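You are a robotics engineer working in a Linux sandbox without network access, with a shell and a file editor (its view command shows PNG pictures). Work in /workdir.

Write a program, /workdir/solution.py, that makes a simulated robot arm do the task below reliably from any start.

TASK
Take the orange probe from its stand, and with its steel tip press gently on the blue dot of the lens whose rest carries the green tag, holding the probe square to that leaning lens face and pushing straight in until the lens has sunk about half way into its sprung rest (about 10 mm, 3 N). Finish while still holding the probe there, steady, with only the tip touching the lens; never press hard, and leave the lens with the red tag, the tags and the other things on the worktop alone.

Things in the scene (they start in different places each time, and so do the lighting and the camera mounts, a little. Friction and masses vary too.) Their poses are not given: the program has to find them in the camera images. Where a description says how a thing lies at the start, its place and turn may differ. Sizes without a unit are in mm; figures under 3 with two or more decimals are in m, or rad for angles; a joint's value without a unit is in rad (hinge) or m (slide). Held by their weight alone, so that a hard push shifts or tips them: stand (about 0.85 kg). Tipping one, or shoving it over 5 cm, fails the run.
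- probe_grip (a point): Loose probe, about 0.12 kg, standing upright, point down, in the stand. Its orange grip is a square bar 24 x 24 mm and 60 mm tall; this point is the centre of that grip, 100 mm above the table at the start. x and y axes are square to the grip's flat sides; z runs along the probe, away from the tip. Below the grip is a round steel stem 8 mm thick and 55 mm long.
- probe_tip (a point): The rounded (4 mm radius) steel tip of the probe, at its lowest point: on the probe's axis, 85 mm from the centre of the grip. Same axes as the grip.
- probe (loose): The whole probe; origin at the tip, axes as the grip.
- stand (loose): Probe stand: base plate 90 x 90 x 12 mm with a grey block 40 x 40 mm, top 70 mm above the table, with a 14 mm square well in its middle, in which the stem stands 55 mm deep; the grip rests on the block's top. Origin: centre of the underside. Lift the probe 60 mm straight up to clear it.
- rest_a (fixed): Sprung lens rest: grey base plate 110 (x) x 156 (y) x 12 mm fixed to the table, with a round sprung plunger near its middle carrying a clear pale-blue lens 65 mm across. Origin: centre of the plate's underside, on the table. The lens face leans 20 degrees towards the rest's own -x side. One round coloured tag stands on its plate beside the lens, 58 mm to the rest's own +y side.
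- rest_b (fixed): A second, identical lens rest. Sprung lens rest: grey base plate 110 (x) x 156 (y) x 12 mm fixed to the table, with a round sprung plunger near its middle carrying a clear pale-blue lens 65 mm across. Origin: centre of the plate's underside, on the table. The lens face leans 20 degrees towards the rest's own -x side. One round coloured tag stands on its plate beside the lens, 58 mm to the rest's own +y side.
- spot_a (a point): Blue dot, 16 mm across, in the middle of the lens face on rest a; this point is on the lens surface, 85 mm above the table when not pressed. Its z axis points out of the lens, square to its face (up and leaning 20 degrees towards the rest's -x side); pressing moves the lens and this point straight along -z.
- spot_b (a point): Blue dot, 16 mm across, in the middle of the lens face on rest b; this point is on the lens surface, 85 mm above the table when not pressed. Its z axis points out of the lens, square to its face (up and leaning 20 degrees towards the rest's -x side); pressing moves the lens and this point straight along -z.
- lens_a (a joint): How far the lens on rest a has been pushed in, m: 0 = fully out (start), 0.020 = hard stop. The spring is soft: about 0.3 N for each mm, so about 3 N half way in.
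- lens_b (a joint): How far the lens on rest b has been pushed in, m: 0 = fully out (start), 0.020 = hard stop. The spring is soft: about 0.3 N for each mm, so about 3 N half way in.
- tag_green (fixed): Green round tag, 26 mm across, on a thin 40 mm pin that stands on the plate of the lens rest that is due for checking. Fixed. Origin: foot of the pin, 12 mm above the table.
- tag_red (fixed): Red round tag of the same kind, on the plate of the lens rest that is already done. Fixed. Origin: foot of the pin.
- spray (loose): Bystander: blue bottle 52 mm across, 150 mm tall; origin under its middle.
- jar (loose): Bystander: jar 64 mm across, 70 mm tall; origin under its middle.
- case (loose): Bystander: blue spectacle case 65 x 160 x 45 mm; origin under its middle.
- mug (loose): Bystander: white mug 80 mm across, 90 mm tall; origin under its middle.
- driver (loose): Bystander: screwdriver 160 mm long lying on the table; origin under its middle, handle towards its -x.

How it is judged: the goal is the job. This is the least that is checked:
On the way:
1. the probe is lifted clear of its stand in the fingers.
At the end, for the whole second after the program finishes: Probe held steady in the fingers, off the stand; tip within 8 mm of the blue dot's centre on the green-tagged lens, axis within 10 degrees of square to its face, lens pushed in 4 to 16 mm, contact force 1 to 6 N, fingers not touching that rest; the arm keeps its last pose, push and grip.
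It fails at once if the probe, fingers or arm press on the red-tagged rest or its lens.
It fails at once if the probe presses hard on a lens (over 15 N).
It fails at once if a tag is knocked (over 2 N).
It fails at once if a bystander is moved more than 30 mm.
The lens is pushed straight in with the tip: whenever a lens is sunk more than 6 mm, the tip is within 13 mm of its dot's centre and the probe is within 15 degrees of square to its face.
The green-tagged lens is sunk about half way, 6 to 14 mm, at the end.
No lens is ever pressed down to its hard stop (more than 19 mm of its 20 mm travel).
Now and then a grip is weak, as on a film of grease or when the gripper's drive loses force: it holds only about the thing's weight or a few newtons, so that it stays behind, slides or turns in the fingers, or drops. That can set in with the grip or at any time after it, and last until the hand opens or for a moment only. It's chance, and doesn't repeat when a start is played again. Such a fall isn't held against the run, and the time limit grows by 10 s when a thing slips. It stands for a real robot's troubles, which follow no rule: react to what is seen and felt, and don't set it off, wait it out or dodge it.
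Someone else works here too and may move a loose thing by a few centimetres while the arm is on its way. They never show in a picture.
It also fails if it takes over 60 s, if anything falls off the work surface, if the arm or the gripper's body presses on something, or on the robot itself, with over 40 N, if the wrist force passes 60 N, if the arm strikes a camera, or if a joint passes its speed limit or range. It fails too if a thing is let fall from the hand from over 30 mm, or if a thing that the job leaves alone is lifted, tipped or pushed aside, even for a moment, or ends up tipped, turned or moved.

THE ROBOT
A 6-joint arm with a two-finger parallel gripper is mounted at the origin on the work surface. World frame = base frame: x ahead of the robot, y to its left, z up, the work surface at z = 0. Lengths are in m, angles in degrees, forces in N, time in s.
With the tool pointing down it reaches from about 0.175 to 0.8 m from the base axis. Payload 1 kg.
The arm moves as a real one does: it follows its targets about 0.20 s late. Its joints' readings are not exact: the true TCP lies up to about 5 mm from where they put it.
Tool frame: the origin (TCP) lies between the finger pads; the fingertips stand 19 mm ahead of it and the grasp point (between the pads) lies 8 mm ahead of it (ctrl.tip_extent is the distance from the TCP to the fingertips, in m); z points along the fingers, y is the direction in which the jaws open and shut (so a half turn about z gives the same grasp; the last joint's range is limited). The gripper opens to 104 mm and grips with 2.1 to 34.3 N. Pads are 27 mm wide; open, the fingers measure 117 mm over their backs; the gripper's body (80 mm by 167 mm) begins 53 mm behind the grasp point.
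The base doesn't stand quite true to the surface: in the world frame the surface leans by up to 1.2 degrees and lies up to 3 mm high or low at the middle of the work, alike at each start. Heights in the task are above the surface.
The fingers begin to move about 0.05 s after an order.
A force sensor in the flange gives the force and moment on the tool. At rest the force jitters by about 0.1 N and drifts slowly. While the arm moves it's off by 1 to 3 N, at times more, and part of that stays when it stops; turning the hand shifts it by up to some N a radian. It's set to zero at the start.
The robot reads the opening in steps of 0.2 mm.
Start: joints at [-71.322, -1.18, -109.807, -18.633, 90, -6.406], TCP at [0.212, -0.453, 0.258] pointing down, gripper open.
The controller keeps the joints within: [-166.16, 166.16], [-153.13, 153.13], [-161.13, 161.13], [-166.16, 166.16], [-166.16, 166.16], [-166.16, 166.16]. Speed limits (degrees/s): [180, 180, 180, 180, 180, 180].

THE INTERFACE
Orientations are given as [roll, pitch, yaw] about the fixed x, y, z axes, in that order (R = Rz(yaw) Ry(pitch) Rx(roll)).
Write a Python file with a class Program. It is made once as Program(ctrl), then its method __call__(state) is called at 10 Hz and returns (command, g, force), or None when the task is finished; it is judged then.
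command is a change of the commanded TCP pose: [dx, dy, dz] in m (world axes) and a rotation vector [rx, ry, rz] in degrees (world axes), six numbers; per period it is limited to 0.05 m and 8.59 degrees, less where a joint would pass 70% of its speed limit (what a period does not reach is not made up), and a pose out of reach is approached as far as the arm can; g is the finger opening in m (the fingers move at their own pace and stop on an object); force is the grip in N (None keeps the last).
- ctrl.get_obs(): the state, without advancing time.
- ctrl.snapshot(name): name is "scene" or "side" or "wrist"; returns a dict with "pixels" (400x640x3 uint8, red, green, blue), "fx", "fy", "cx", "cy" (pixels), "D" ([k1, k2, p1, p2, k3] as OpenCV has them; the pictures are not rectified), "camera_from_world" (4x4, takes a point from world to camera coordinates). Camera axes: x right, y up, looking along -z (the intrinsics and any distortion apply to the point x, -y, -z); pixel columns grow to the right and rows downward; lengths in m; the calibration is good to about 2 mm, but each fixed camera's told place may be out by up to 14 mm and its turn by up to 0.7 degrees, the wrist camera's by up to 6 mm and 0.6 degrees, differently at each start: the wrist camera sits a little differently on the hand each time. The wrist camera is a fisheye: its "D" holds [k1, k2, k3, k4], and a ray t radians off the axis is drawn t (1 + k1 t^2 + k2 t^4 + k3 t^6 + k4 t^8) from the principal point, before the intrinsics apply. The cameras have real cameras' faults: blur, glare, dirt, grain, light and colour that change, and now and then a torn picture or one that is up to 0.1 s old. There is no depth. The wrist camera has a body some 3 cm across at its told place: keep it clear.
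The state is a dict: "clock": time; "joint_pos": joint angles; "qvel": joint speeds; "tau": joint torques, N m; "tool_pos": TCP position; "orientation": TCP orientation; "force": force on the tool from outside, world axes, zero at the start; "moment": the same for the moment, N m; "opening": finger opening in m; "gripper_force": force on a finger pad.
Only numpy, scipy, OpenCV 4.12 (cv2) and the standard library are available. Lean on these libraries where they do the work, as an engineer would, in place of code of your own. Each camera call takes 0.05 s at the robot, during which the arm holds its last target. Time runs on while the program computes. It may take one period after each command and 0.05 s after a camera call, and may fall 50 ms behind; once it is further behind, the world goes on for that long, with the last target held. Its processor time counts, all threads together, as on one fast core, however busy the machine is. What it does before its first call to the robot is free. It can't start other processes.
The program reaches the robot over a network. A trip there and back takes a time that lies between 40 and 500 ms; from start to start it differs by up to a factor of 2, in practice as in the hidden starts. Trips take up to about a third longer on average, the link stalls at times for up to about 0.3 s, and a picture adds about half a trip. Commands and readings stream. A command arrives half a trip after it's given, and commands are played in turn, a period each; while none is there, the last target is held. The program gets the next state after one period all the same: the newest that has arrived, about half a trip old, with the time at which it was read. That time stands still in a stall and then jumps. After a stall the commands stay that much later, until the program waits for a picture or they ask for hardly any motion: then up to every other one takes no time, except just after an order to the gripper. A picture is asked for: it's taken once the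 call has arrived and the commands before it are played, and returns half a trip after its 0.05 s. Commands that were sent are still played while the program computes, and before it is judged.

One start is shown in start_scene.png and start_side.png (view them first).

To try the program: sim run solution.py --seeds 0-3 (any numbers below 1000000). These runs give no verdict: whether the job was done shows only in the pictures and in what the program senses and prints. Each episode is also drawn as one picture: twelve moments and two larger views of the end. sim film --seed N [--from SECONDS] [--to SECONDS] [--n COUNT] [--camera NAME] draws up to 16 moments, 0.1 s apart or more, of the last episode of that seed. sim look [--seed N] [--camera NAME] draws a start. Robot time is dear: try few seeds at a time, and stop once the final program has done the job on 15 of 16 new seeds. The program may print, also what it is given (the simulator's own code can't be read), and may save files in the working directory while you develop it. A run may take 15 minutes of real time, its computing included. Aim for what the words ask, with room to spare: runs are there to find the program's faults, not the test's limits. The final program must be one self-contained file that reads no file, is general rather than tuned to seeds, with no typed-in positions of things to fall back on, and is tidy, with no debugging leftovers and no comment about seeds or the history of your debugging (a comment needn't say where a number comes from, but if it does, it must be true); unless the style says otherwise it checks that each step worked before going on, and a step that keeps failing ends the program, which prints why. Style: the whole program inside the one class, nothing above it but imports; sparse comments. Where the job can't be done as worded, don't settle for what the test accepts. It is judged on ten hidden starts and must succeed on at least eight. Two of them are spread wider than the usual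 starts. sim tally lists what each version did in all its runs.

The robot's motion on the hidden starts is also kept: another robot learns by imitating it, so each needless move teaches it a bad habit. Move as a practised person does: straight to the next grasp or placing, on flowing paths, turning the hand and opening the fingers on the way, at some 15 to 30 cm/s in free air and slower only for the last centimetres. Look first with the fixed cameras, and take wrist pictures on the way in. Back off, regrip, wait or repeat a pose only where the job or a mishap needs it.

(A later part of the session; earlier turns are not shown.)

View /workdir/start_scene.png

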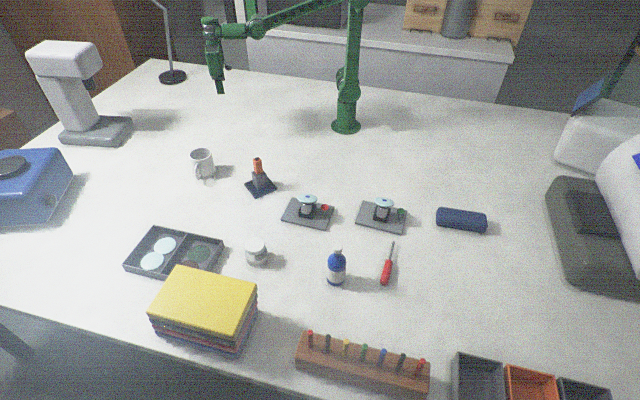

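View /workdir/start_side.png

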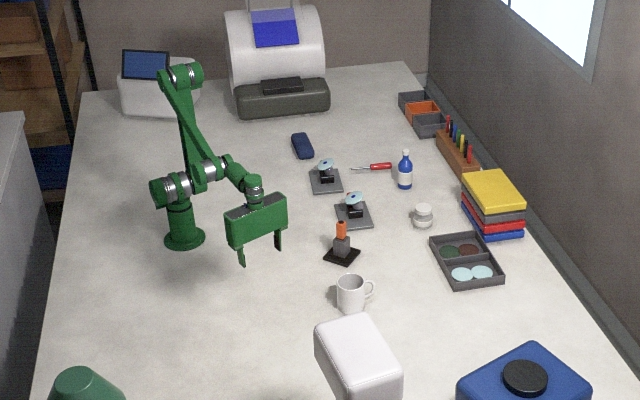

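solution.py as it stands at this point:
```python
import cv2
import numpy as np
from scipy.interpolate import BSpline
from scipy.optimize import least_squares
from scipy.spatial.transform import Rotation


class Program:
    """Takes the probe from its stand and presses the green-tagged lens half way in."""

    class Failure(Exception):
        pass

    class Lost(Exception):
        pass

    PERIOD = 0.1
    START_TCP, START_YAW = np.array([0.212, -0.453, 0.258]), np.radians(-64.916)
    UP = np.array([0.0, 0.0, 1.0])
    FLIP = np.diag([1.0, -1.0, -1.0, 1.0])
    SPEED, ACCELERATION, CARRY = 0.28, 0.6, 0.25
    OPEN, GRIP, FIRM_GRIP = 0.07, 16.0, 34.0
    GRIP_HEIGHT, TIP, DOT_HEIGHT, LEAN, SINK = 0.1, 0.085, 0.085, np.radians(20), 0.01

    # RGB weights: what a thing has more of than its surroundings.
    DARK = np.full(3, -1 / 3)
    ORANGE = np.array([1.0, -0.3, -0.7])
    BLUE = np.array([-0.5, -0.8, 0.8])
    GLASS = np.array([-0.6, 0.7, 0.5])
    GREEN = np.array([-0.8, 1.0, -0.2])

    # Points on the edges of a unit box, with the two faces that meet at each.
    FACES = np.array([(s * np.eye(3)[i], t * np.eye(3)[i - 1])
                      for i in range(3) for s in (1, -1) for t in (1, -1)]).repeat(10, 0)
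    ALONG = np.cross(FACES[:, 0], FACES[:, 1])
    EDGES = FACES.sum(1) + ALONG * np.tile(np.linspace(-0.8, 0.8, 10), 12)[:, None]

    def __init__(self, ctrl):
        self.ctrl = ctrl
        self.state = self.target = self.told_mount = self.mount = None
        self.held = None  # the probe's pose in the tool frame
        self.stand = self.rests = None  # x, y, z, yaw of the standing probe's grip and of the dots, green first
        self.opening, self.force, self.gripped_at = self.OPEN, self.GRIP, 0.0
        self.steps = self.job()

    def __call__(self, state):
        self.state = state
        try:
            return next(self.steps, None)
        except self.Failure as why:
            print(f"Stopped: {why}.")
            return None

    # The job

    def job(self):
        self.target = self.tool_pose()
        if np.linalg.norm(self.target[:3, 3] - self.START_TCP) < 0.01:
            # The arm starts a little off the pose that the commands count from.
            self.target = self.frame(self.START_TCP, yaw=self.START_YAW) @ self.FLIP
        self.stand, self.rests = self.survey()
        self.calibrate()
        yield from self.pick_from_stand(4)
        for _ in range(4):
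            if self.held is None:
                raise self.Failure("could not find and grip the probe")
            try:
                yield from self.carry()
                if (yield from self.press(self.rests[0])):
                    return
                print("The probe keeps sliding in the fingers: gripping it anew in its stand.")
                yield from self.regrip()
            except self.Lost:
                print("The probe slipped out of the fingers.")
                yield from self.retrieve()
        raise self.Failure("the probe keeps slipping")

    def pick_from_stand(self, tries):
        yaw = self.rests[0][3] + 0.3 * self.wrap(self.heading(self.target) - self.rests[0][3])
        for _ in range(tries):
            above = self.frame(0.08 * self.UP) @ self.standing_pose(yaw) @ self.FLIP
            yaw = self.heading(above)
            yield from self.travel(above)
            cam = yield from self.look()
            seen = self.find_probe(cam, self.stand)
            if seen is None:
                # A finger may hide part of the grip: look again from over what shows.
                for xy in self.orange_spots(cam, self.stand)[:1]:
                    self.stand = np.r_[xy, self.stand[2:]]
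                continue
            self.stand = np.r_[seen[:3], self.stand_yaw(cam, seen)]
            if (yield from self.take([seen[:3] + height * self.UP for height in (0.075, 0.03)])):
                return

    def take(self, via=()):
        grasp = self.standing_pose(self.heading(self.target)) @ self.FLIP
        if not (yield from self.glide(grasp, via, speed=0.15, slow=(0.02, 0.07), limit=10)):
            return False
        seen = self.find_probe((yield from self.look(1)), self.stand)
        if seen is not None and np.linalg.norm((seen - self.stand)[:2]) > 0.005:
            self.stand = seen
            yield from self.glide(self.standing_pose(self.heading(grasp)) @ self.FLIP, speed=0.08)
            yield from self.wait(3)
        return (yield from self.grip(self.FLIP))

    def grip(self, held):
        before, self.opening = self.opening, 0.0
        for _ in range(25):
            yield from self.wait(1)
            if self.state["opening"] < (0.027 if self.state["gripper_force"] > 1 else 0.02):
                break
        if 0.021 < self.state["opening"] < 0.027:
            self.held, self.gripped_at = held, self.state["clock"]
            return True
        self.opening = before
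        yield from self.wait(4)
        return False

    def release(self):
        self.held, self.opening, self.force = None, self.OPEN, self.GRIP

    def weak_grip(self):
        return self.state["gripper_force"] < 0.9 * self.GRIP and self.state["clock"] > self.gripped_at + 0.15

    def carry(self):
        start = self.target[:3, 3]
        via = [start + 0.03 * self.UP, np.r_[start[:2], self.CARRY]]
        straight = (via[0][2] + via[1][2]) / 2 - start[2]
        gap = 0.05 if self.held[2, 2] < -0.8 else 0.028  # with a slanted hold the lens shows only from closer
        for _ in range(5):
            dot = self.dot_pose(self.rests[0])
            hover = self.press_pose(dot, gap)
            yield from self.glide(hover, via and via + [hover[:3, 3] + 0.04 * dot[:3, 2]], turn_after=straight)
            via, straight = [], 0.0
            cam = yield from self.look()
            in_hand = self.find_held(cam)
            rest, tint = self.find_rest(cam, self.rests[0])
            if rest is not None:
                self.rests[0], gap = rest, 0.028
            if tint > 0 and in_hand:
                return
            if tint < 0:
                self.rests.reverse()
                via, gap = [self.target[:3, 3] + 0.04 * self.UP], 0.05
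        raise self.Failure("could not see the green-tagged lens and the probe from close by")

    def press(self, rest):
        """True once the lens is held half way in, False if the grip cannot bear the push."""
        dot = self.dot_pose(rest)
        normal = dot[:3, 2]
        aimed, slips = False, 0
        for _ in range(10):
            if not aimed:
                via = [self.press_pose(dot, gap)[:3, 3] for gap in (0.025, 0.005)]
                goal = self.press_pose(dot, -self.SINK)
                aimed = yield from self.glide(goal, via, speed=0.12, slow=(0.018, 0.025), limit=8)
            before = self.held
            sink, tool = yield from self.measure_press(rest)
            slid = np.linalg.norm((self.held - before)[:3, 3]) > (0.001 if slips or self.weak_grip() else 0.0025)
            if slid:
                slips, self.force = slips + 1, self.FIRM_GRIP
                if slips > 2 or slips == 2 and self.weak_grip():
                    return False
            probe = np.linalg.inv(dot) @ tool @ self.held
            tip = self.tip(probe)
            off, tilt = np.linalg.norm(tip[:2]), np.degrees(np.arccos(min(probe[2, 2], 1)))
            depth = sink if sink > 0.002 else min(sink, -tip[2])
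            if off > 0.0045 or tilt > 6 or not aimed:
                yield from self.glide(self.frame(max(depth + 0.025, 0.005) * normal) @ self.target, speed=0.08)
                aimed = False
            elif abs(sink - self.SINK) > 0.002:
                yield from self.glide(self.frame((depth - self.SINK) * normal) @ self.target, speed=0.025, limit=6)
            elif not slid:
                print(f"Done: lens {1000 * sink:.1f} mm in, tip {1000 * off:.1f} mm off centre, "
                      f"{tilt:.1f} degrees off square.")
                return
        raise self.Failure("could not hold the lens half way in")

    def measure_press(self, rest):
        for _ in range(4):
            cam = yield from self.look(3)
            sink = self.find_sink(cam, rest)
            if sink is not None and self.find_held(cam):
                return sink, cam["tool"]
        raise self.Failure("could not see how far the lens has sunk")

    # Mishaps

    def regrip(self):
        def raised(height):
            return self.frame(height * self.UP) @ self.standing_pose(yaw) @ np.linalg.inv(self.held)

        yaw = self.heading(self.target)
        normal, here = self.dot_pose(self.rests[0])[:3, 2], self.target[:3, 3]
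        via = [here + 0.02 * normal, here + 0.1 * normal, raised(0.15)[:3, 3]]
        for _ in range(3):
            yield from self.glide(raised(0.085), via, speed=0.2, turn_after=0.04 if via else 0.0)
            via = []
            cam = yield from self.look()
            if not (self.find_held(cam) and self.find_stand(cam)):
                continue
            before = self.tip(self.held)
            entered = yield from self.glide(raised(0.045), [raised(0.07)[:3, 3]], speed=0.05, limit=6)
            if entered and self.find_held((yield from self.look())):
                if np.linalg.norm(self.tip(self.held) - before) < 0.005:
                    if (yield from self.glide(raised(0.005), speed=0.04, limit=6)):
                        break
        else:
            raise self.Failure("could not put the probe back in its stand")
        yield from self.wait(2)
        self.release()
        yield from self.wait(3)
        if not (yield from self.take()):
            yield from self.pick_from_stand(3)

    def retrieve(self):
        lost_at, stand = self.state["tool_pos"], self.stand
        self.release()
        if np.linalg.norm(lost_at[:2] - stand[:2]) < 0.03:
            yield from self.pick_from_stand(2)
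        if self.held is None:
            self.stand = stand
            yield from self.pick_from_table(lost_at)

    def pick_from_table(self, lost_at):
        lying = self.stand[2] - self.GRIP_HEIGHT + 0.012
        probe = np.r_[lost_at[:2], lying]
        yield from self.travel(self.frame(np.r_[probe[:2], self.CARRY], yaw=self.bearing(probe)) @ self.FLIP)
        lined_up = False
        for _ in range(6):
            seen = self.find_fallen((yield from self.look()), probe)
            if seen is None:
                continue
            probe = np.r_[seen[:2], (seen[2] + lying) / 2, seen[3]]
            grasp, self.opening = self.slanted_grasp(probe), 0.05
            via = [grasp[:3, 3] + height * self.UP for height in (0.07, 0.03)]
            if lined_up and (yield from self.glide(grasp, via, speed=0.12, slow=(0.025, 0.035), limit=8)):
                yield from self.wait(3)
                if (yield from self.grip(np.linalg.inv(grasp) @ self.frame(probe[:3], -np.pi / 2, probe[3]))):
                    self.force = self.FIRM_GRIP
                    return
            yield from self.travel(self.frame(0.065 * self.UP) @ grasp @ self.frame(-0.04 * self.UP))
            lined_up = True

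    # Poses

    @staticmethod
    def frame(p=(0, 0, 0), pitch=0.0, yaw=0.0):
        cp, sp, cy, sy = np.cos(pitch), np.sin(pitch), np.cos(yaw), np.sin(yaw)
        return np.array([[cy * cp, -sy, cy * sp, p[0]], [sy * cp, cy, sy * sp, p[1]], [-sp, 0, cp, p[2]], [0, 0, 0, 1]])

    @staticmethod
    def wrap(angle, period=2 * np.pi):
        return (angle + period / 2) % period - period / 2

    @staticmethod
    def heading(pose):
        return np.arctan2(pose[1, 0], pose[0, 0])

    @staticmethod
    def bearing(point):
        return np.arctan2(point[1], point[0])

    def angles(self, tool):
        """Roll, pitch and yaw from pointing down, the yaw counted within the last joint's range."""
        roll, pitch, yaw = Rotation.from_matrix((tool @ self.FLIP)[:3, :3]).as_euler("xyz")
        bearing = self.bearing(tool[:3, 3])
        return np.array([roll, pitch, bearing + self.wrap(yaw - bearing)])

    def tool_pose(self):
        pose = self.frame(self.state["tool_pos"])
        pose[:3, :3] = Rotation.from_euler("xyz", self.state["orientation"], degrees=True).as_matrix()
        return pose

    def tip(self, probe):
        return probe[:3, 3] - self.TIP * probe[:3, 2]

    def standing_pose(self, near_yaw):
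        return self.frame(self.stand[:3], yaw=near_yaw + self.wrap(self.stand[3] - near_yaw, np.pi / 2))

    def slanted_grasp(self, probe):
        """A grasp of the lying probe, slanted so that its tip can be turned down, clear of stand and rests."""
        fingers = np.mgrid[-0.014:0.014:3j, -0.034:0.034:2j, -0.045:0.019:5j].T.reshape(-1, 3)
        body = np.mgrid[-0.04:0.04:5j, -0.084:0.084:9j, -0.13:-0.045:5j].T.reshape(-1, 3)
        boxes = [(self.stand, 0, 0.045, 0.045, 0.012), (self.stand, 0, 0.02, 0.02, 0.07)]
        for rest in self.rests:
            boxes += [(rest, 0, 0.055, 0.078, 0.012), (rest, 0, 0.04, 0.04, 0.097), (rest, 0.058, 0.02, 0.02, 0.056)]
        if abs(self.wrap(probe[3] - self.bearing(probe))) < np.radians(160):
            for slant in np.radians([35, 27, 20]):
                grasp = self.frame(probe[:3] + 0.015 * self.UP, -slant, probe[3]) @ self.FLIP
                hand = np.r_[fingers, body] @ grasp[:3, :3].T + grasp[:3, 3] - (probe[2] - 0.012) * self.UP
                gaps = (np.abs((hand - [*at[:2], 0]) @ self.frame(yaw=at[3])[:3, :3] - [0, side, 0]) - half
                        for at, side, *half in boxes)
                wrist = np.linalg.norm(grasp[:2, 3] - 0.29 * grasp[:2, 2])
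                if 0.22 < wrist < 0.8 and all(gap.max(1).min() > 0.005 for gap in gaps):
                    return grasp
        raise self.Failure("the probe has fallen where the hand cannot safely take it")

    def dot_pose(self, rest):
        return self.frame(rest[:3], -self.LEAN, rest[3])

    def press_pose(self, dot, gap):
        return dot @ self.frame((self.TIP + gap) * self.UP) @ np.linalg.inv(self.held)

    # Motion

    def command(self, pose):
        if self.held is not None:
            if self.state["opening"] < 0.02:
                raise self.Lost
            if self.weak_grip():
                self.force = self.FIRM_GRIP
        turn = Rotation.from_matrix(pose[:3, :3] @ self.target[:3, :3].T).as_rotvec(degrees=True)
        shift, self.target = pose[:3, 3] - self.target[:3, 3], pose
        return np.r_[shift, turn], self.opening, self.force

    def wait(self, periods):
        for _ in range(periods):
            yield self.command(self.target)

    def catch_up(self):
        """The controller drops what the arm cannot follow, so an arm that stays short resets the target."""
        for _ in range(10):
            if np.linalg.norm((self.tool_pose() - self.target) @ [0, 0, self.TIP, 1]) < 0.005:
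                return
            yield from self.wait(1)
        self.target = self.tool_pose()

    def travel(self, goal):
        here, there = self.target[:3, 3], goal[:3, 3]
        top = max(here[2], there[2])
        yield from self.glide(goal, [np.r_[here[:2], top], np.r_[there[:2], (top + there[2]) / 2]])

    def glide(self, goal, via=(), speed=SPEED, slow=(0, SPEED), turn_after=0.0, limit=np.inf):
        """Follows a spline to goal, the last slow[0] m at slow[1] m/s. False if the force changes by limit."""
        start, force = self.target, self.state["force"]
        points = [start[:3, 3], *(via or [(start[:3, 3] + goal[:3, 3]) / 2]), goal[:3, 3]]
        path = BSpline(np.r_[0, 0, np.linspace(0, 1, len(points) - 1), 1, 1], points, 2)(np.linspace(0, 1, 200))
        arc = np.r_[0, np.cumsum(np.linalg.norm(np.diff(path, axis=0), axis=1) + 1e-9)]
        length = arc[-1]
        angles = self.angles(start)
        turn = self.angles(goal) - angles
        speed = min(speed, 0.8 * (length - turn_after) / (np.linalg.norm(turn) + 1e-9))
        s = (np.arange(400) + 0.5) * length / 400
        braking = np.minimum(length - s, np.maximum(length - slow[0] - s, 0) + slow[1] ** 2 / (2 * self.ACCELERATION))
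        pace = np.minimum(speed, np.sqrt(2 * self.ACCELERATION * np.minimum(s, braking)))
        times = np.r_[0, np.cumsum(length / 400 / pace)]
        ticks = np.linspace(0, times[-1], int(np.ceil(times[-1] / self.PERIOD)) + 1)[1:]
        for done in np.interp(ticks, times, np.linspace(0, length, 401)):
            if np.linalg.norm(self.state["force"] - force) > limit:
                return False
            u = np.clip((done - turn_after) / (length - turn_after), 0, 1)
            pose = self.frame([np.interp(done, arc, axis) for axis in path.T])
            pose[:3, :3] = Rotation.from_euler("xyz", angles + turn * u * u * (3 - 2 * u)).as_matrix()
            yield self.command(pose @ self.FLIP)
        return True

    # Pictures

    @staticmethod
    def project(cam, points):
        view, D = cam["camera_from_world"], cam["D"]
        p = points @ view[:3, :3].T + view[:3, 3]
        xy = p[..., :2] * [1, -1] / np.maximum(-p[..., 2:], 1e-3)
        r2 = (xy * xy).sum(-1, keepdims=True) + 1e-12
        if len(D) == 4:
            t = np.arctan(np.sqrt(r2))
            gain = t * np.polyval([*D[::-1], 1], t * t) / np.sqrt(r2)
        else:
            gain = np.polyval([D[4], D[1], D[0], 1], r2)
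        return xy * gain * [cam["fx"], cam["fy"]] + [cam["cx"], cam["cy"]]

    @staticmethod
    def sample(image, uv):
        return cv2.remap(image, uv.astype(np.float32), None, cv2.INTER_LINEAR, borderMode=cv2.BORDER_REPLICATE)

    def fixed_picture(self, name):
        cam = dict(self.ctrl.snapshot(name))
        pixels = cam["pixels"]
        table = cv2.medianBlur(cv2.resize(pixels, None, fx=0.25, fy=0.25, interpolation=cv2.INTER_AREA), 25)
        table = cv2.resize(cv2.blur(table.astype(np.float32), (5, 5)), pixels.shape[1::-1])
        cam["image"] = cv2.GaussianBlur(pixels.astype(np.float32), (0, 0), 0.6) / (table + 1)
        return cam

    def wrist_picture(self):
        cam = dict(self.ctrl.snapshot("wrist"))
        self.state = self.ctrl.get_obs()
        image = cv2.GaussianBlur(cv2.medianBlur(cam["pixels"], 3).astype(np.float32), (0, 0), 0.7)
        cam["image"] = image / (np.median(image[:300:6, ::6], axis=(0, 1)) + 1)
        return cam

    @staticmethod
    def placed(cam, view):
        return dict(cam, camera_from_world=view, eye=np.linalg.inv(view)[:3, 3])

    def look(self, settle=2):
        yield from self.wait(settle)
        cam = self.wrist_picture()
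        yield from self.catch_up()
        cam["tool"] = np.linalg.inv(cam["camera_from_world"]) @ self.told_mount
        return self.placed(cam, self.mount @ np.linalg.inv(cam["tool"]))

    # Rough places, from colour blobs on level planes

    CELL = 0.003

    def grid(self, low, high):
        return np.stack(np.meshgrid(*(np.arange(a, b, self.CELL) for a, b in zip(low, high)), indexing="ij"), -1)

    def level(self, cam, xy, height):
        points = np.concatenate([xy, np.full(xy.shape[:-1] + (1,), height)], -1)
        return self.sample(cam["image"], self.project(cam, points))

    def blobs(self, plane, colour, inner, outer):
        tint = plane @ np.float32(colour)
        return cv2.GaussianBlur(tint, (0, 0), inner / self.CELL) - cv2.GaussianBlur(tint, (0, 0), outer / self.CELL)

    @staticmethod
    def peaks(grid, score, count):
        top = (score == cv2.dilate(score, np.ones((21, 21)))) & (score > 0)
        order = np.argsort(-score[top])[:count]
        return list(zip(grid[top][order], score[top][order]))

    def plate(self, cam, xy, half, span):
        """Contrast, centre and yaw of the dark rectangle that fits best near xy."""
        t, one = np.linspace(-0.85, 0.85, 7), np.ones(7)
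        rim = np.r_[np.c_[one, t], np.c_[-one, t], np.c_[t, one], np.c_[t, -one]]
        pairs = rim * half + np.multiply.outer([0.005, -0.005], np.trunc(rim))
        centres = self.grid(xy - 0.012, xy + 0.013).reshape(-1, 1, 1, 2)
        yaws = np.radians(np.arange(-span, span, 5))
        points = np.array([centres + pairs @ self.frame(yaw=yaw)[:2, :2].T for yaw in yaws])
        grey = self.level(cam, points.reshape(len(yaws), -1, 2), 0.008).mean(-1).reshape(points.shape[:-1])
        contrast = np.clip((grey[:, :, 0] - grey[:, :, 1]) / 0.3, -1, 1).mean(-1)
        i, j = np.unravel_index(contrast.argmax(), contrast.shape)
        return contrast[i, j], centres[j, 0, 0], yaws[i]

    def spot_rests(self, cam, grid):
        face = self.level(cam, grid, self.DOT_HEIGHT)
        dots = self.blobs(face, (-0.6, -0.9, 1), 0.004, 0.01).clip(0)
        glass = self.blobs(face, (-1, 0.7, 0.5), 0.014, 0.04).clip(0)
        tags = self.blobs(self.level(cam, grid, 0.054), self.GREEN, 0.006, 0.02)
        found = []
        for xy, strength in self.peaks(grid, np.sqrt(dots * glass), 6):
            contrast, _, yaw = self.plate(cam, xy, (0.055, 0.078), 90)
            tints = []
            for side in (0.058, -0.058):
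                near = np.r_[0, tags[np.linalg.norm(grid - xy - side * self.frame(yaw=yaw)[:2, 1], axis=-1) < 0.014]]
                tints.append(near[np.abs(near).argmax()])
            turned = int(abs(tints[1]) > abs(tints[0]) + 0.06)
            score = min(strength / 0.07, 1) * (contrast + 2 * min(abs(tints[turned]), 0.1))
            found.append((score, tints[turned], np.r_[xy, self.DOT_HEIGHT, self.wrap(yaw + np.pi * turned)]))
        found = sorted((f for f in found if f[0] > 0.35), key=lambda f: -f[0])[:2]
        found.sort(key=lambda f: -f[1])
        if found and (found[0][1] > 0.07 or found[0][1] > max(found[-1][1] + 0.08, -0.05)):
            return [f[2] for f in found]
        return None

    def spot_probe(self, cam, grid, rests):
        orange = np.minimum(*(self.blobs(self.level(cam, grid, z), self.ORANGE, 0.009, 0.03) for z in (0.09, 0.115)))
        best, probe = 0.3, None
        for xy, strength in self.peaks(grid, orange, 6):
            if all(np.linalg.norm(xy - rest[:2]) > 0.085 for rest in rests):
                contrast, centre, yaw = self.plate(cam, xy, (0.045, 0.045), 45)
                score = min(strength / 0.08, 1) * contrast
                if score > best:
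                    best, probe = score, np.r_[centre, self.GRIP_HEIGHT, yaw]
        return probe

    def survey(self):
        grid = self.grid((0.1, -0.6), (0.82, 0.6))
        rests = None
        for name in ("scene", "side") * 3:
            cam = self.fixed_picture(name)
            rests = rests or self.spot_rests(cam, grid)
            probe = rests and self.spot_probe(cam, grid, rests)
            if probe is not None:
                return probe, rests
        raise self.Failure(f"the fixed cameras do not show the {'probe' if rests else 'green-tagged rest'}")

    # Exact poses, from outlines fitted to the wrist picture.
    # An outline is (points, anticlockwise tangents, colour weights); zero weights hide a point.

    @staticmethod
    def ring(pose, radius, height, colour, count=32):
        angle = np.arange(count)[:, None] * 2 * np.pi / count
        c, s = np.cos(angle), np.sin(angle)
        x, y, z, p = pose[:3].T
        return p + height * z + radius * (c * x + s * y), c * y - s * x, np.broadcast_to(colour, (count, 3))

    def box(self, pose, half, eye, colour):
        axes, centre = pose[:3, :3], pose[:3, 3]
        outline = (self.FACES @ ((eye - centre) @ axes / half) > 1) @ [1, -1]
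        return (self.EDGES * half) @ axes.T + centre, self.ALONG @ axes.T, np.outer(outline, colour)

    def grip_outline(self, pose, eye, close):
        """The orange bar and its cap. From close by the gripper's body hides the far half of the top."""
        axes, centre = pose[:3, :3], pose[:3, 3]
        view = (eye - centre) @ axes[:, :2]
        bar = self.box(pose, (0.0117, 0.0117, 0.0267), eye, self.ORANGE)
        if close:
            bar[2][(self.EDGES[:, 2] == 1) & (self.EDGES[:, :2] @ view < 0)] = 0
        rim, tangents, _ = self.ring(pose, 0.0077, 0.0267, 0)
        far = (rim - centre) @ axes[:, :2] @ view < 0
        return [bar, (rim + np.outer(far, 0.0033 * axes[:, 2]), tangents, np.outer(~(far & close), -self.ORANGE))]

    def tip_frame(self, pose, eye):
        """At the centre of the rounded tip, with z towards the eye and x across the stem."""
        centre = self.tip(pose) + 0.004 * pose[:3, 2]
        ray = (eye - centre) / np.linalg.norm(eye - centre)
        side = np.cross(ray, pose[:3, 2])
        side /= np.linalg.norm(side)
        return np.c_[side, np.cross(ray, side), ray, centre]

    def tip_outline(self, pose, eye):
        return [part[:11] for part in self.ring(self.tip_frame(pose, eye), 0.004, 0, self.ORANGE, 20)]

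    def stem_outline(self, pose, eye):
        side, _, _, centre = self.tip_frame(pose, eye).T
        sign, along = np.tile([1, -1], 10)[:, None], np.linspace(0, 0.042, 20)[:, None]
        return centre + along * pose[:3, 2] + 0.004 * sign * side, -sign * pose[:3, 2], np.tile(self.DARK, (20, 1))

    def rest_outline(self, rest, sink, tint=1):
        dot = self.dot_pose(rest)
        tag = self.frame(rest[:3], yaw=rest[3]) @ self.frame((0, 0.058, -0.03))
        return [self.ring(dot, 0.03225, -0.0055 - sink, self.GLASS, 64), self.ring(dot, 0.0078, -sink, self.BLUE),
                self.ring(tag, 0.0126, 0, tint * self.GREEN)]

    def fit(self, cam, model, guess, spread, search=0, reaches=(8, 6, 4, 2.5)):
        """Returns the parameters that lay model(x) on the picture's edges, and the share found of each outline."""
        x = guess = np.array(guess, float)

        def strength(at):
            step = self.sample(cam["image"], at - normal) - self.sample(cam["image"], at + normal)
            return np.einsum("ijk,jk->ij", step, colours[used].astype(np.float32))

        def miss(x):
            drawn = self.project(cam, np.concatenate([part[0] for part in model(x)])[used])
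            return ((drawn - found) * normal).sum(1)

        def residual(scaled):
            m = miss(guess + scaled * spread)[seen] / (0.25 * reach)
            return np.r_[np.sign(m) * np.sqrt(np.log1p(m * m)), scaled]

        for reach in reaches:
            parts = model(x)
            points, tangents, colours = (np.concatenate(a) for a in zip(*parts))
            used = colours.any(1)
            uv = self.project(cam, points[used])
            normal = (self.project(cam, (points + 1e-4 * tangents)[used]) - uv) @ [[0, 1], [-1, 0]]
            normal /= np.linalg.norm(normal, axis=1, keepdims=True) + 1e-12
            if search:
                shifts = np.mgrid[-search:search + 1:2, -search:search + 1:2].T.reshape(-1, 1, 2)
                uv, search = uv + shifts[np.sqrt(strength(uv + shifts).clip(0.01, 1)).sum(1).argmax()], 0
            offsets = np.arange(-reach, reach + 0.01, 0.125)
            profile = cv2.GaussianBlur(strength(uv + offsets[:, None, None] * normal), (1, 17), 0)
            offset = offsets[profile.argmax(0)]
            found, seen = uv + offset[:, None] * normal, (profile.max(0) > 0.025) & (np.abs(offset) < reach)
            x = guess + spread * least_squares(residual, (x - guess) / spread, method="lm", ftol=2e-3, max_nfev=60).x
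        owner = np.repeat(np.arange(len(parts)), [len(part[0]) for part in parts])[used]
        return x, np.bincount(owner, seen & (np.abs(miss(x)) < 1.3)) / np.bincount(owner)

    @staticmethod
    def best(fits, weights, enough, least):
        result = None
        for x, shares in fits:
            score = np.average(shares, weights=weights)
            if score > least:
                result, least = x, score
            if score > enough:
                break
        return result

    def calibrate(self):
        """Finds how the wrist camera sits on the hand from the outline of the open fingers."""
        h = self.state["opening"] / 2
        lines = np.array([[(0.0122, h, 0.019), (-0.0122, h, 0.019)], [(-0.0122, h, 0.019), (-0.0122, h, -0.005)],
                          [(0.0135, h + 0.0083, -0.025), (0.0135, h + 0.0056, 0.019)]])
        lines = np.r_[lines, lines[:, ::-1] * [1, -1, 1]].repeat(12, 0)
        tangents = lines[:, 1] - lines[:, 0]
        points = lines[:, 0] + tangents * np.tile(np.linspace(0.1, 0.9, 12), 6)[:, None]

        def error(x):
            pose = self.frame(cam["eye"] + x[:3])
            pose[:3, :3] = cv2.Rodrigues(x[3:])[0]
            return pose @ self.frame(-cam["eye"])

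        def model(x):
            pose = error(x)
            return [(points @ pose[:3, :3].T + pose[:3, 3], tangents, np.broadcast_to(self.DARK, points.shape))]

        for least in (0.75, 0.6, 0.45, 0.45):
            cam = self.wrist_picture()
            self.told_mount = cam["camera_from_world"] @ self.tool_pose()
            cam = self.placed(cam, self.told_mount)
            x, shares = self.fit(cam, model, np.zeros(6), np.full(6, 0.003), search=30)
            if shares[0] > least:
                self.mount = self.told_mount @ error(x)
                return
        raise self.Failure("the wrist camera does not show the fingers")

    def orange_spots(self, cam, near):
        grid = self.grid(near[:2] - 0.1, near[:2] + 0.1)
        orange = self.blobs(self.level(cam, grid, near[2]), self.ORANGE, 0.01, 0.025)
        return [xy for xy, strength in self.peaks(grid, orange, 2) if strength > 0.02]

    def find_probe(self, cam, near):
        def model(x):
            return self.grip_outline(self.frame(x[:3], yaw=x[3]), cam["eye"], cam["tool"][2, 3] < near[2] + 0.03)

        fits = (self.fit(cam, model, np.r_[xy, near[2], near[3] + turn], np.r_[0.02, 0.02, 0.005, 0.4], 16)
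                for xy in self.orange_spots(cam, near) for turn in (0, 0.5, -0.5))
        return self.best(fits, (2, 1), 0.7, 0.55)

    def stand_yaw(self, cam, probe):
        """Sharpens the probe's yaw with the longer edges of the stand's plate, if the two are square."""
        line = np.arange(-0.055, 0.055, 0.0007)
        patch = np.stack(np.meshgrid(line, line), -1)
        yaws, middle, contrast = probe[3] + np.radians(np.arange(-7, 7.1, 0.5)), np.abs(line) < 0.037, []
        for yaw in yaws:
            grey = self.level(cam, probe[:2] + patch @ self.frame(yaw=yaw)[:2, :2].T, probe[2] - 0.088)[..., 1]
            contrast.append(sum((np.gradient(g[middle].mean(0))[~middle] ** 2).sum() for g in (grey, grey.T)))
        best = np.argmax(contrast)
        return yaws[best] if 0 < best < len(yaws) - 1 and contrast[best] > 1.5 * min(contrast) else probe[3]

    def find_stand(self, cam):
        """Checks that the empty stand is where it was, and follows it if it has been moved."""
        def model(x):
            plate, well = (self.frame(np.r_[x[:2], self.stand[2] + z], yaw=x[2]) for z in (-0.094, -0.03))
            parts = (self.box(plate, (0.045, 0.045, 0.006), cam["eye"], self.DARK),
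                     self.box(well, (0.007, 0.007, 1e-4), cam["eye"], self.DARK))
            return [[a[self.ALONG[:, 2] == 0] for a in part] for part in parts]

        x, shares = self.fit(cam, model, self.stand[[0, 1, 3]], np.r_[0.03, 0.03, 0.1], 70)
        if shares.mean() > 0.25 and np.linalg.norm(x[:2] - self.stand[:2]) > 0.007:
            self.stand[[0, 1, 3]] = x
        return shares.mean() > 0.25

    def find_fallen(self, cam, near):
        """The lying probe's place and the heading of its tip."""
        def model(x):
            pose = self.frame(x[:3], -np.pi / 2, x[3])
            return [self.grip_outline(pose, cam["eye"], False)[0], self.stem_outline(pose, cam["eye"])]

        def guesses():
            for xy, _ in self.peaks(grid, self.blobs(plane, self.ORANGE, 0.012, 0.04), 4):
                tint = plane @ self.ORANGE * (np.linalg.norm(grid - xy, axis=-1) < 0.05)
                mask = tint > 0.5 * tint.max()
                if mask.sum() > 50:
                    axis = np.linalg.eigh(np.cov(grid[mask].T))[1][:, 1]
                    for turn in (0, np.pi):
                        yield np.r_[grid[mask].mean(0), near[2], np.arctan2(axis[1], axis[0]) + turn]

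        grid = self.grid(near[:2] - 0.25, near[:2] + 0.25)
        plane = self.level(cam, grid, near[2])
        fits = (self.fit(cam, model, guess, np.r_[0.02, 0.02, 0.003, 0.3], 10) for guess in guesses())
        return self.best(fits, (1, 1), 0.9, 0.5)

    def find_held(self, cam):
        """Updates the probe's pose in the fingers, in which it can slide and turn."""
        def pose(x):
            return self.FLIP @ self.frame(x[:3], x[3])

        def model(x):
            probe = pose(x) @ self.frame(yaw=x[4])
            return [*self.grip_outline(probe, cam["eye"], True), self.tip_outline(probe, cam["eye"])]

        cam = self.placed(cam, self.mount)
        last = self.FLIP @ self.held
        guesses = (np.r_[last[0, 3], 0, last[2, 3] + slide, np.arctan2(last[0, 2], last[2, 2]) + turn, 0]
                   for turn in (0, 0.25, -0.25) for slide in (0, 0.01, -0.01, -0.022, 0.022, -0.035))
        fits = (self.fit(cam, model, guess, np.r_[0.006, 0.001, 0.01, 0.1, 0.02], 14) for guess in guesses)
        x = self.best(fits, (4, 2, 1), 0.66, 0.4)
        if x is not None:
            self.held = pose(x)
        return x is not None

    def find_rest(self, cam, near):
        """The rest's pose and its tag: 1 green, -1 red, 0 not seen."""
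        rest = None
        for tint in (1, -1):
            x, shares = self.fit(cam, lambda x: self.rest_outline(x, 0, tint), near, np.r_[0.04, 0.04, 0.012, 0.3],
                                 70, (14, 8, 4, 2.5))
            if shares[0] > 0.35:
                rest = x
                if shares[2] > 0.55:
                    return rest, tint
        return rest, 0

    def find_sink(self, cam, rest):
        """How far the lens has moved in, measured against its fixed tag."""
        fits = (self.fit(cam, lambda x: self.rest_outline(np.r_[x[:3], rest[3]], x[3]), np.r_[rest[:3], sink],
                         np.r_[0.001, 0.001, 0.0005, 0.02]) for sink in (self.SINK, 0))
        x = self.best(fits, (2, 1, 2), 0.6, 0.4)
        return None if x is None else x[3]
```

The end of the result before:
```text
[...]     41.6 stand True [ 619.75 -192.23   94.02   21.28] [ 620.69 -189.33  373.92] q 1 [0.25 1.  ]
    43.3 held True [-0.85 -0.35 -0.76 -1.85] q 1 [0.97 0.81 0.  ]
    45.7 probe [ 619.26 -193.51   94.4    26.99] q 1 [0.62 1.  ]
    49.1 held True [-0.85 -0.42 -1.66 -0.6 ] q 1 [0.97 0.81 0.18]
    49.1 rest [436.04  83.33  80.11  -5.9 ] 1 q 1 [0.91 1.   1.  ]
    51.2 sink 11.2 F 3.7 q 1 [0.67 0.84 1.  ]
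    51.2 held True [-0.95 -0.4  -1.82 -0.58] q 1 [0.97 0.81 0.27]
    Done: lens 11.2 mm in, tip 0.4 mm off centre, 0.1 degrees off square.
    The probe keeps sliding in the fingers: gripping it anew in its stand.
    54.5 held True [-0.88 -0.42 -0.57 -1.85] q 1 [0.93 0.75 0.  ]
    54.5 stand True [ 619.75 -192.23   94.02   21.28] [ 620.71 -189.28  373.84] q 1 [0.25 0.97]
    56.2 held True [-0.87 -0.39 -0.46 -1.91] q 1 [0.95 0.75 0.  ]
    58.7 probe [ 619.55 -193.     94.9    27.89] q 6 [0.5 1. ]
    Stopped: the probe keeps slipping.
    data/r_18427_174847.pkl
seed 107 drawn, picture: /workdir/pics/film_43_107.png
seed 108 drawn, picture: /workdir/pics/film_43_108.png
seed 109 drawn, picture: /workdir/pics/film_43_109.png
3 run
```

```bash
cd /workdir; python3 - <<'E'
s=open('solution.py').read()
def rep(a,b):
    global s
    assert a in s,a
    s=s.replace(a,b)
rep('''degrees off square.")
                return
''','''degrees off square.")
                return True
''')
rep('(4, 2, 1), 0.66, 0.4','(6, 3, 1), 0.65, 0.4')
rep('''        if shares.mean() > 0.25 and np.linalg.norm(x[:2] - self.stand[:2]) > 0.007:
            self.stand[[0, 1, 3]] = x
        return shares.mean() > 0.25
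''','''        if shares.mean() < 0.25:
            return False
        if np.linalg.norm(x[:2] - self.stand[:2]) > 0.004:
            self.stand = np.r_[x[:2], self.stand[2], x[2]]
        return True
''')
open('solution.py','w').write(s)
E
sed -n 1,345p solution.py; awk 'length>120' solution.py; wc -l solution.py
```

```bash
cd /workdir; cat solution.py devtail.py > dev.py; (cat dev.py; echo "A,B=13,16"; cat inj.py) > inj_drop.py; sim run inj_drop.py --seeds 10-11
```

```text
import cv2
import numpy as np
from scipy.interpolate import BSpline
from scipy.optimize import least_squares
from scipy.spatial.transform import Rotation


class Program:
    """Takes the probe from its stand and presses the green-tagged lens half way in."""

    class Failure(Exception):
        pass

    class Lost(Exception):
        pass

    PERIOD = 0.1
    START_TCP, START_YAW = np.array([0.212, -0.453, 0.258]), np.radians(-64.916)
    UP = np.array([0.0, 0.0, 1.0])
    FLIP = np.diag([1.0, -1.0, -1.0, 1.0])
    SPEED, ACCELERATION, CARRY = 0.28, 0.6, 0.25
    OPEN, GRIP, FIRM_GRIP = 0.07, 16.0, 34.0
    GRIP_HEIGHT, TIP, DOT_HEIGHT, LEAN, SINK = 0.1, 0.085, 0.085, np.radians(20), 0.01

    # RGB weights: what a thing has more of than its surroundings.
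    DARK = np.full(3, -1 / 3)
    ORANGE = np.array([1.0, -0.3, -0.7])
    BLUE = np.array([-0.5, -0.8, 0.8])
    GLASS = np.array([-0.6, 0.7, 0.5])
    GREEN = np.array([-0.8, 1.0, -0.2])

    # Points on the edges of a unit box, with the two faces that meet at each.
    FACES = np.array([(s * np.eye(3)[i], t * np.eye(3)[i - 1])
                      for i in range(3) for s in (1, -1) for t in (1, -1)]).repeat(10, 0)
    ALONG = np.cross(FACES[:, 0], FACES[:, 1])
    EDGES = FACES.sum(1) + ALONG * np.tile(np.linspace(-0.8, 0.8, 10), 12)[:, None]

    def __init__(self, ctrl):
        self.ctrl = ctrl
        self.state = self.target = self.told_mount = self.mount = None
        self.held = None  # the probe's pose in the tool frame
        self.stand = self.rests = None  # x, y, z, yaw of the standing probe's grip and of the dots, green first
        self.opening, self.force, self.gripped_at = self.OPEN, self.GRIP, 0.0
        self.steps = self.job()

    def __call__(self, state):
        self.state = state
        try:
            return next(self.steps, None)
        except self.Failure as why:
            print(f"Stopped: {why}.")
            return None

    # The job

    def job(self):
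        self.target = self.tool_pose()
        if np.linalg.norm(self.target[:3, 3] - self.START_TCP) < 0.01:
            # The arm starts a little off the pose that the commands count from.
            self.target = self.frame(self.START_TCP, yaw=self.START_YAW) @ self.FLIP
        self.stand, self.rests = self.survey()
        self.calibrate()
        yield from self.pick_from_stand(4)
        for _ in range(4):
            if self.held is None:
                raise self.Failure("could not find and grip the probe")
            try:
                yield from self.carry()
                if (yield from self.press(self.rests[0])):
                    return
                print("The probe keeps sliding in the fingers: gripping it anew in its stand.")
                yield from self.regrip()
            except self.Lost:
                print("The probe slipped out of the fingers.")
                yield from self.retrieve()
        raise self.Failure("the probe keeps slipping")

    def pick_from_stand(self, tries):
        yaw = self.rests[0][3] + 0.3 * self.wrap(self.heading(self.target) - self.rests[0][3])
        for _ in range(tries):
            above = self.frame(0.08 * self.UP) @ self.standing_pose(yaw) @ self.FLIP
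            yaw = self.heading(above)
            yield from self.travel(above)
            cam = yield from self.look()
            seen = self.find_probe(cam, self.stand)
            if seen is None:
                # A finger may hide part of the grip: look again from over what shows.
                for xy in self.orange_spots(cam, self.stand)[:1]:
                    self.stand = np.r_[xy, self.stand[2:]]
                continue
            self.stand = np.r_[seen[:3], self.stand_yaw(cam, seen)]
            if (yield from self.take([seen[:3] + height * self.UP for height in (0.075, 0.03)])):
                return

    def take(self, via=()):
        grasp = self.standing_pose(self.heading(self.target)) @ self.FLIP
        if not (yield from self.glide(grasp, via, speed=0.15, slow=(0.02, 0.07), limit=10)):
            return False
        seen = self.find_probe((yield from self.look(1)), self.stand)
        if seen is not None and np.linalg.norm((seen - self.stand)[:2]) > 0.005:
            self.stand = seen
            yield from self.glide(self.standing_pose(self.heading(grasp)) @ self.FLIP, speed=0.08)
            yield from self.wait(3)
        return (yield from self.grip(self.FLIP))

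    def grip(self, held):
        before, self.opening = self.opening, 0.0
        for _ in range(25):
            yield from self.wait(1)
            if self.state["opening"] < (0.027 if self.state["gripper_force"] > 1 else 0.02):
                break
        if 0.021 < self.state["opening"] < 0.027:
            self.held, self.gripped_at = held, self.state["clock"]
            return True
        self.opening = before
        yield from self.wait(4)
        return False

    def release(self):
        self.held, self.opening, self.force = None, self.OPEN, self.GRIP

    def weak_grip(self):
        return self.state["gripper_force"] < 0.9 * self.GRIP and self.state["clock"] > self.gripped_at + 0.15

    def carry(self):
        start = self.target[:3, 3]
        via = [start + 0.03 * self.UP, np.r_[start[:2], self.CARRY]]
        straight = (via[0][2] + via[1][2]) / 2 - start[2]
        gap = 0.05 if self.held[2, 2] < -0.8 else 0.028  # with a slanted hold the lens shows only from closer
        for _ in range(5):
            dot = self.dot_pose(self.rests[0])
            hover = self.press_pose(dot, gap)
            yield from self.glide(hover, via and via + [hover[:3, 3] + 0.04 * dot[:3, 2]], turn_after=straight)
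            via, straight = [], 0.0
            cam = yield from self.look()
            in_hand = self.find_held(cam)
            rest, tint = self.find_rest(cam, self.rests[0])
            if rest is not None:
                self.rests[0], gap = rest, 0.028
            if tint > 0 and in_hand:
                return
            if tint < 0:
                self.rests.reverse()
                via, gap = [self.target[:3, 3] + 0.04 * self.UP], 0.05
        raise self.Failure("could not see the green-tagged lens and the probe from close by")

    def press(self, rest):
        """True once the lens is held half way in, False if the grip cannot bear the push."""
        dot = self.dot_pose(rest)
        normal = dot[:3, 2]
        aimed, slips = False, 0
        for _ in range(10):
            if not aimed:
                via = [self.press_pose(dot, gap)[:3, 3] for gap in (0.025, 0.005)]
                goal = self.press_pose(dot, -self.SINK)
                aimed = yield from self.glide(goal, via, speed=0.12, slow=(0.018, 0.025), limit=8)
            before = self.held
            sink, tool = yield from self.measure_press(rest)
            slid = np.linalg.norm((self.held - before)[:3, 3]) > (0.001 if slips or self.weak_grip() else 0.0025)
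            if slid:
                slips, self.force = slips + 1, self.FIRM_GRIP
                if slips > 2 or slips == 2 and self.weak_grip():
                    return False
            probe = np.linalg.inv(dot) @ tool @ self.held
            tip = self.tip(probe)
            off, tilt = np.linalg.norm(tip[:2]), np.degrees(np.arccos(min(probe[2, 2], 1)))
            depth = sink if sink > 0.002 else min(sink, -tip[2])
            if off > 0.0045 or tilt > 6 or not aimed:
                yield from self.glide(self.frame(max(depth + 0.025, 0.005) * normal) @ self.target, speed=0.08)
                aimed = False
            elif abs(sink - self.SINK) > 0.002:
                yield from self.glide(self.frame((depth - self.SINK) * normal) @ self.target, speed=0.025, limit=6)
            elif not slid:
                print(f"Done: lens {1000 * sink:.1f} mm in, tip {1000 * off:.1f} mm off centre, "
                      f"{tilt:.1f} degrees off square.")
                return True
        raise self.Failure("could not hold the lens half way in")

    def measure_press(self, rest):
        for _ in range(4):
            cam = yield from self.look(3)
            sink = self.find_sink(cam, rest)
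            if sink is not None and self.find_held(cam):
                return sink, cam["tool"]
        raise self.Failure("could not see how far the lens has sunk")

    # Mishaps

    def regrip(self):
        def raised(height):
            return self.frame(height * self.UP) @ self.standing_pose(yaw) @ np.linalg.inv(self.held)

        yaw = self.heading(self.target)
        normal, here = self.dot_pose(self.rests[0])[:3, 2], self.target[:3, 3]
        via = [here + 0.02 * normal, here + 0.1 * normal, raised(0.15)[:3, 3]]
        for _ in range(3):
            yield from self.glide(raised(0.085), via, speed=0.2, turn_after=0.04 if via else 0.0)
            via = []
            cam = yield from self.look()
            if not (self.find_held(cam) and self.find_stand(cam)):
                continue
            before = self.tip(self.held)
            entered = yield from self.glide(raised(0.045), [raised(0.07)[:3, 3]], speed=0.05, limit=6)
            if entered and self.find_held((yield from self.look())):
                if np.linalg.norm(self.tip(self.held) - before) < 0.005:
                    if (yield from self.glide(raised(0.005), speed=0.04, limit=6)):
                        break
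        else:
            raise self.Failure("could not put the probe back in its stand")
        yield from self.wait(2)
        self.release()
        yield from self.wait(3)
        if not (yield from self.take()):
            yield from self.pick_from_stand(3)

    def retrieve(self):
        lost_at, stand = self.state["tool_pos"], self.stand
        self.release()
        if np.linalg.norm(lost_at[:2] - stand[:2]) < 0.03:
            yield from self.pick_from_stand(2)
        if self.held is None:
            self.stand = stand
            yield from self.pick_from_table(lost_at)

    def pick_from_table(self, lost_at):
        lying = self.stand[2] - self.GRIP_HEIGHT + 0.012
        probe = np.r_[lost_at[:2], lying]
        yield from self.travel(self.frame(np.r_[probe[:2], self.CARRY], yaw=self.bearing(probe)) @ self.FLIP)
        lined_up = False
        for _ in range(6):
            seen = self.find_fallen((yield from self.look()), probe)
            if seen is None:
                continue
            probe = np.r_[seen[:2], (seen[2] + lying) / 2, seen[3]]
            grasp, self.opening = self.slanted_grasp(probe), 0.05
            via = [grasp[:3, 3] + height * self.UP for height in (0.07, 0.03)]
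            if lined_up and (yield from self.glide(grasp, via, speed=0.12, slow=(0.025, 0.035), limit=8)):
                yield from self.wait(3)
                if (yield from self.grip(np.linalg.inv(grasp) @ self.frame(probe[:3], -np.pi / 2, probe[3]))):
                    self.force = self.FIRM_GRIP
                    return
            yield from self.travel(self.frame(0.065 * self.UP) @ grasp @ self.frame(-0.04 * self.UP))
            lined_up = True

    # Poses

    @staticmethod
    def frame(p=(0, 0, 0), pitch=0.0, yaw=0.0):
        cp, sp, cy, sy = np.cos(pitch), np.sin(pitch), np.cos(yaw), np.sin(yaw)
        return np.array([[cy * cp, -sy, cy * sp, p[0]], [sy * cp, cy, sy * sp, p[1]], [-sp, 0, cp, p[2]], [0, 0, 0, 1]])

    @staticmethod
    def wrap(angle, period=2 * np.pi):
        return (angle + period / 2) % period - period / 2

    @staticmethod
    def heading(pose):
        return np.arctan2(pose[1, 0], pose[0, 0])

    @staticmethod
    def bearing(point):
        return np.arctan2(point[1], point[0])

    def angles(self, tool):
        """Roll, pitch and yaw from pointing down, the yaw counted within the last joint's range."""
        roll, pitch, yaw = Rotation.from_matrix((tool @ self.FLIP)[:3, :3]).as_euler("xyz")
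        bearing = self.bearing(tool[:3, 3])
        return np.array([roll, pitch, bearing + self.wrap(yaw - bearing)])

    def tool_pose(self):
        pose = self.frame(self.state["tool_pos"])
        pose[:3, :3] = Rotation.from_euler("xyz", self.state["orientation"], degrees=True).as_matrix()
        return pose

    def tip(self, probe):
        return probe[:3, 3] - self.TIP * probe[:3, 2]

    def standing_pose(self, near_yaw):
        return self.frame(self.stand[:3], yaw=near_yaw + self.wrap(self.stand[3] - near_yaw, np.pi / 2))

    def slanted_grasp(self, probe):
        """A grasp of the lying probe, slanted so that its tip can be turned down, clear of stand and rests."""
        fingers = np.mgrid[-0.014:0.014:3j, -0.034:0.034:2j, -0.045:0.019:5j].T.reshape(-1, 3)
        body = np.mgrid[-0.04:0.04:5j, -0.084:0.084:9j, -0.13:-0.045:5j].T.reshape(-1, 3)
        boxes = [(self.stand, 0, 0.045, 0.045, 0.012), (self.stand, 0, 0.02, 0.02, 0.07)]
        for rest in self.rests:
            boxes += [(rest, 0, 0.055, 0.078, 0.012), (rest, 0, 0.04, 0.04, 0.097), (rest, 0.058, 0.02, 0.02, 0.056)]
        if abs(self.wrap(probe[3] - self.bearing(probe))) < np.radians(160):
            for slant in np.radians([35, 27, 20]):
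                grasp = self.frame(probe[:3] + 0.015 * self.UP, -slant, probe[3]) @ self.FLIP
                hand = np.r_[fingers, body] @ grasp[:3, :3].T + grasp[:3, 3] - (probe[2] - 0.012) * self.UP
                gaps = (np.abs((hand - [*at[:2], 0]) @ self.frame(yaw=at[3])[:3, :3] - [0, side, 0]) - half
                        for at, side, *half in boxes)
                wrist = np.linalg.norm(grasp[:2, 3] - 0.29 * grasp[:2, 2])
                if 0.22 < wrist < 0.8 and all(gap.max(1).min() > 0.005 for gap in gaps):
                    return grasp
        raise self.Failure("the probe has fallen where the hand cannot safely take it")

    def dot_pose(self, rest):
        return self.frame(rest[:3], -self.LEAN, rest[3])

    def press_pose(self, dot, gap):
        return dot @ self.frame((self.TIP + gap) * self.UP) @ np.linalg.inv(self.held)

    # Motion

    def command(self, pose):
        if self.held is not None:
            if self.state["opening"] < 0.02:
                raise self.Lost
            if self.weak_grip():
                self.force = self.FIRM_GRIP
        turn = Rotation.from_matrix(pose[:3, :3] @ self.target[:3, :3].T).as_rotvec(degrees=True)
        shift, self.target = pose[:3, 3] - self.target[:3, 3], pose
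        return np.r_[shift, turn], self.opening, self.force

    def wait(self, periods):
        for _ in range(periods):
            yield self.command(self.target)

    def catch_up(self):
        """The controller drops what the arm cannot follow, so an arm that stays short resets the target."""
        for _ in range(10):
            if np.linalg.norm((self.tool_pose() - self.target) @ [0, 0, self.TIP, 1]) < 0.005:
                return
            yield from self.wait(1)
        self.target = self.tool_pose()

    def travel(self, goal):
        here, there = self.target[:3, 3], goal[:3, 3]
        top = max(here[2], there[2])
        yield from self.glide(goal, [np.r_[here[:2], top], np.r_[there[:2], (top + there[2]) / 2]])

    def glide(self, goal, via=(), speed=SPEED, slow=(0, SPEED), turn_after=0.0, limit=np.inf):
        """Follows a spline to goal, the last slow[0] m at slow[1] m/s. False if the force changes by limit."""
        start, force = self.target, self.state["force"]
        points = [start[:3, 3], *(via or [(start[:3, 3] + goal[:3, 3]) / 2]), goal[:3, 3]]
        path = BSpline(np.r_[0, 0, np.linspace(0, 1, len(points) - 1), 1, 1], points, 2)(np.linspace(0, 1, 200))
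        arc = np.r_[0, np.cumsum(np.linalg.norm(np.diff(path, axis=0), axis=1) + 1e-9)]
        length = arc[-1]
        angles = self.angles(start)
        turn = self.angles(goal) - angles
        speed = min(speed, 0.8 * (length - turn_after) / (np.linalg.norm(turn) + 1e-9))
        s = (np.arange(400) + 0.5) * length / 400
        braking = np.minimum(length - s, np.maximum(length - slow[0] - s, 0) + slow[1] ** 2 / (2 * self.ACCELERATION))
696 solution.py
```

```text
seed 10: ran (25.83 s, 0.85 s of it while the program computed)
  peaks (forces smoothed over 0.04 s; joint_speed as a share of its limit): {'wrist_N': 2.02, 'joint_speed': 0.45}
  printed:
    0.0 survey [619. 210. 100.  -5.] [ 628. -267.   85.   15.] q 0 
    5.5 probe [610.75 192.71  98.73  -1.94] q 1 [0.87 0.88]
    7.2 probe [611.02 192.41  99.53  -4.89] q 4 [0.95 0.75]
      grip 7.9 (16, 24) 16.0
      grip 9.6 (0, 26) 34.0
      grip 9.7 (0, 28) 34.0
      grip 9.9 (0, 22) 34.0
    The probe slipped out of the fingers.
    11.9 fallen [499.25 204.11  10.04 345.71] q 8 [0.67 0.6 ]
    14.6 fallen [500.35 202.17   2.22 344.65] q 4 [0.67 0.6 ]
      grip 17.2 (16, 24) 34.0
      grip 17.7 (34, 24) 34.0
    20.9 held True [ -0.32  -0.62  -6.74 -53.43] q 1 [0.82 0.94 0.27]
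    20.9 rest [ 614.85 -284.81   74.75   12.25] 1 q 1 [0.91 0.47 0.91]
    23.2 sink 7.1 F 3.0 q 1 [0.88 0.31 1.  ]
    23.2 held True [ -0.3   -0.76  -6.3  -51.42] q 1 [0.82 0.94 1.  ]
    24.3 sink 10.4 F 3.8 q 1 [0.88 0.31 0.97]
    24.3 held True [ -0.28  -0.8   -6.28 -51.44] q 1 [0.8  0.94 1.  ]
    Done: lens 10.4 mm in, tip 2.9 mm off centre, 2.0 degrees off square.
    data/r_18460_136231.pkl
seed 11: ran (11.26 s, 0.38 s of it while the program computed)
  peaks (forces smoothed over 0.04 s; joint_speed as a share of its limit): {'wrist_N': 1.6, 'joint_speed': 0.38}
  printed:
    0.0 survey [ 397. -306.  100.   10.] [559.  42.  85. -15.] q 0 
    3.7 probe [ 389.13 -302.08   89.97   10.88] q 1 [0.95 0.78]
    5.4 probe [ 388.11 -302.59   90.54   13.15] q 1 [0.62 1.  ]
      grip 6.0 (16, 24) 16.0
      grip 7.7 (0, 28) 34.0
    The probe slipped out of the fingers.
    9.8 fallen [ 276.91 -104.41   -1.83  358.81] q 2 [0.58 0.55]
    Stopped: the probe has fallen where the hand cannot safely take it.
    data/r_18449_165985.pkl
seed 10 drawn, picture: /workdir/pics/film_45_10.png
seed 11 drawn, picture: /workdir/pics/film_45_11.png
2 run
```

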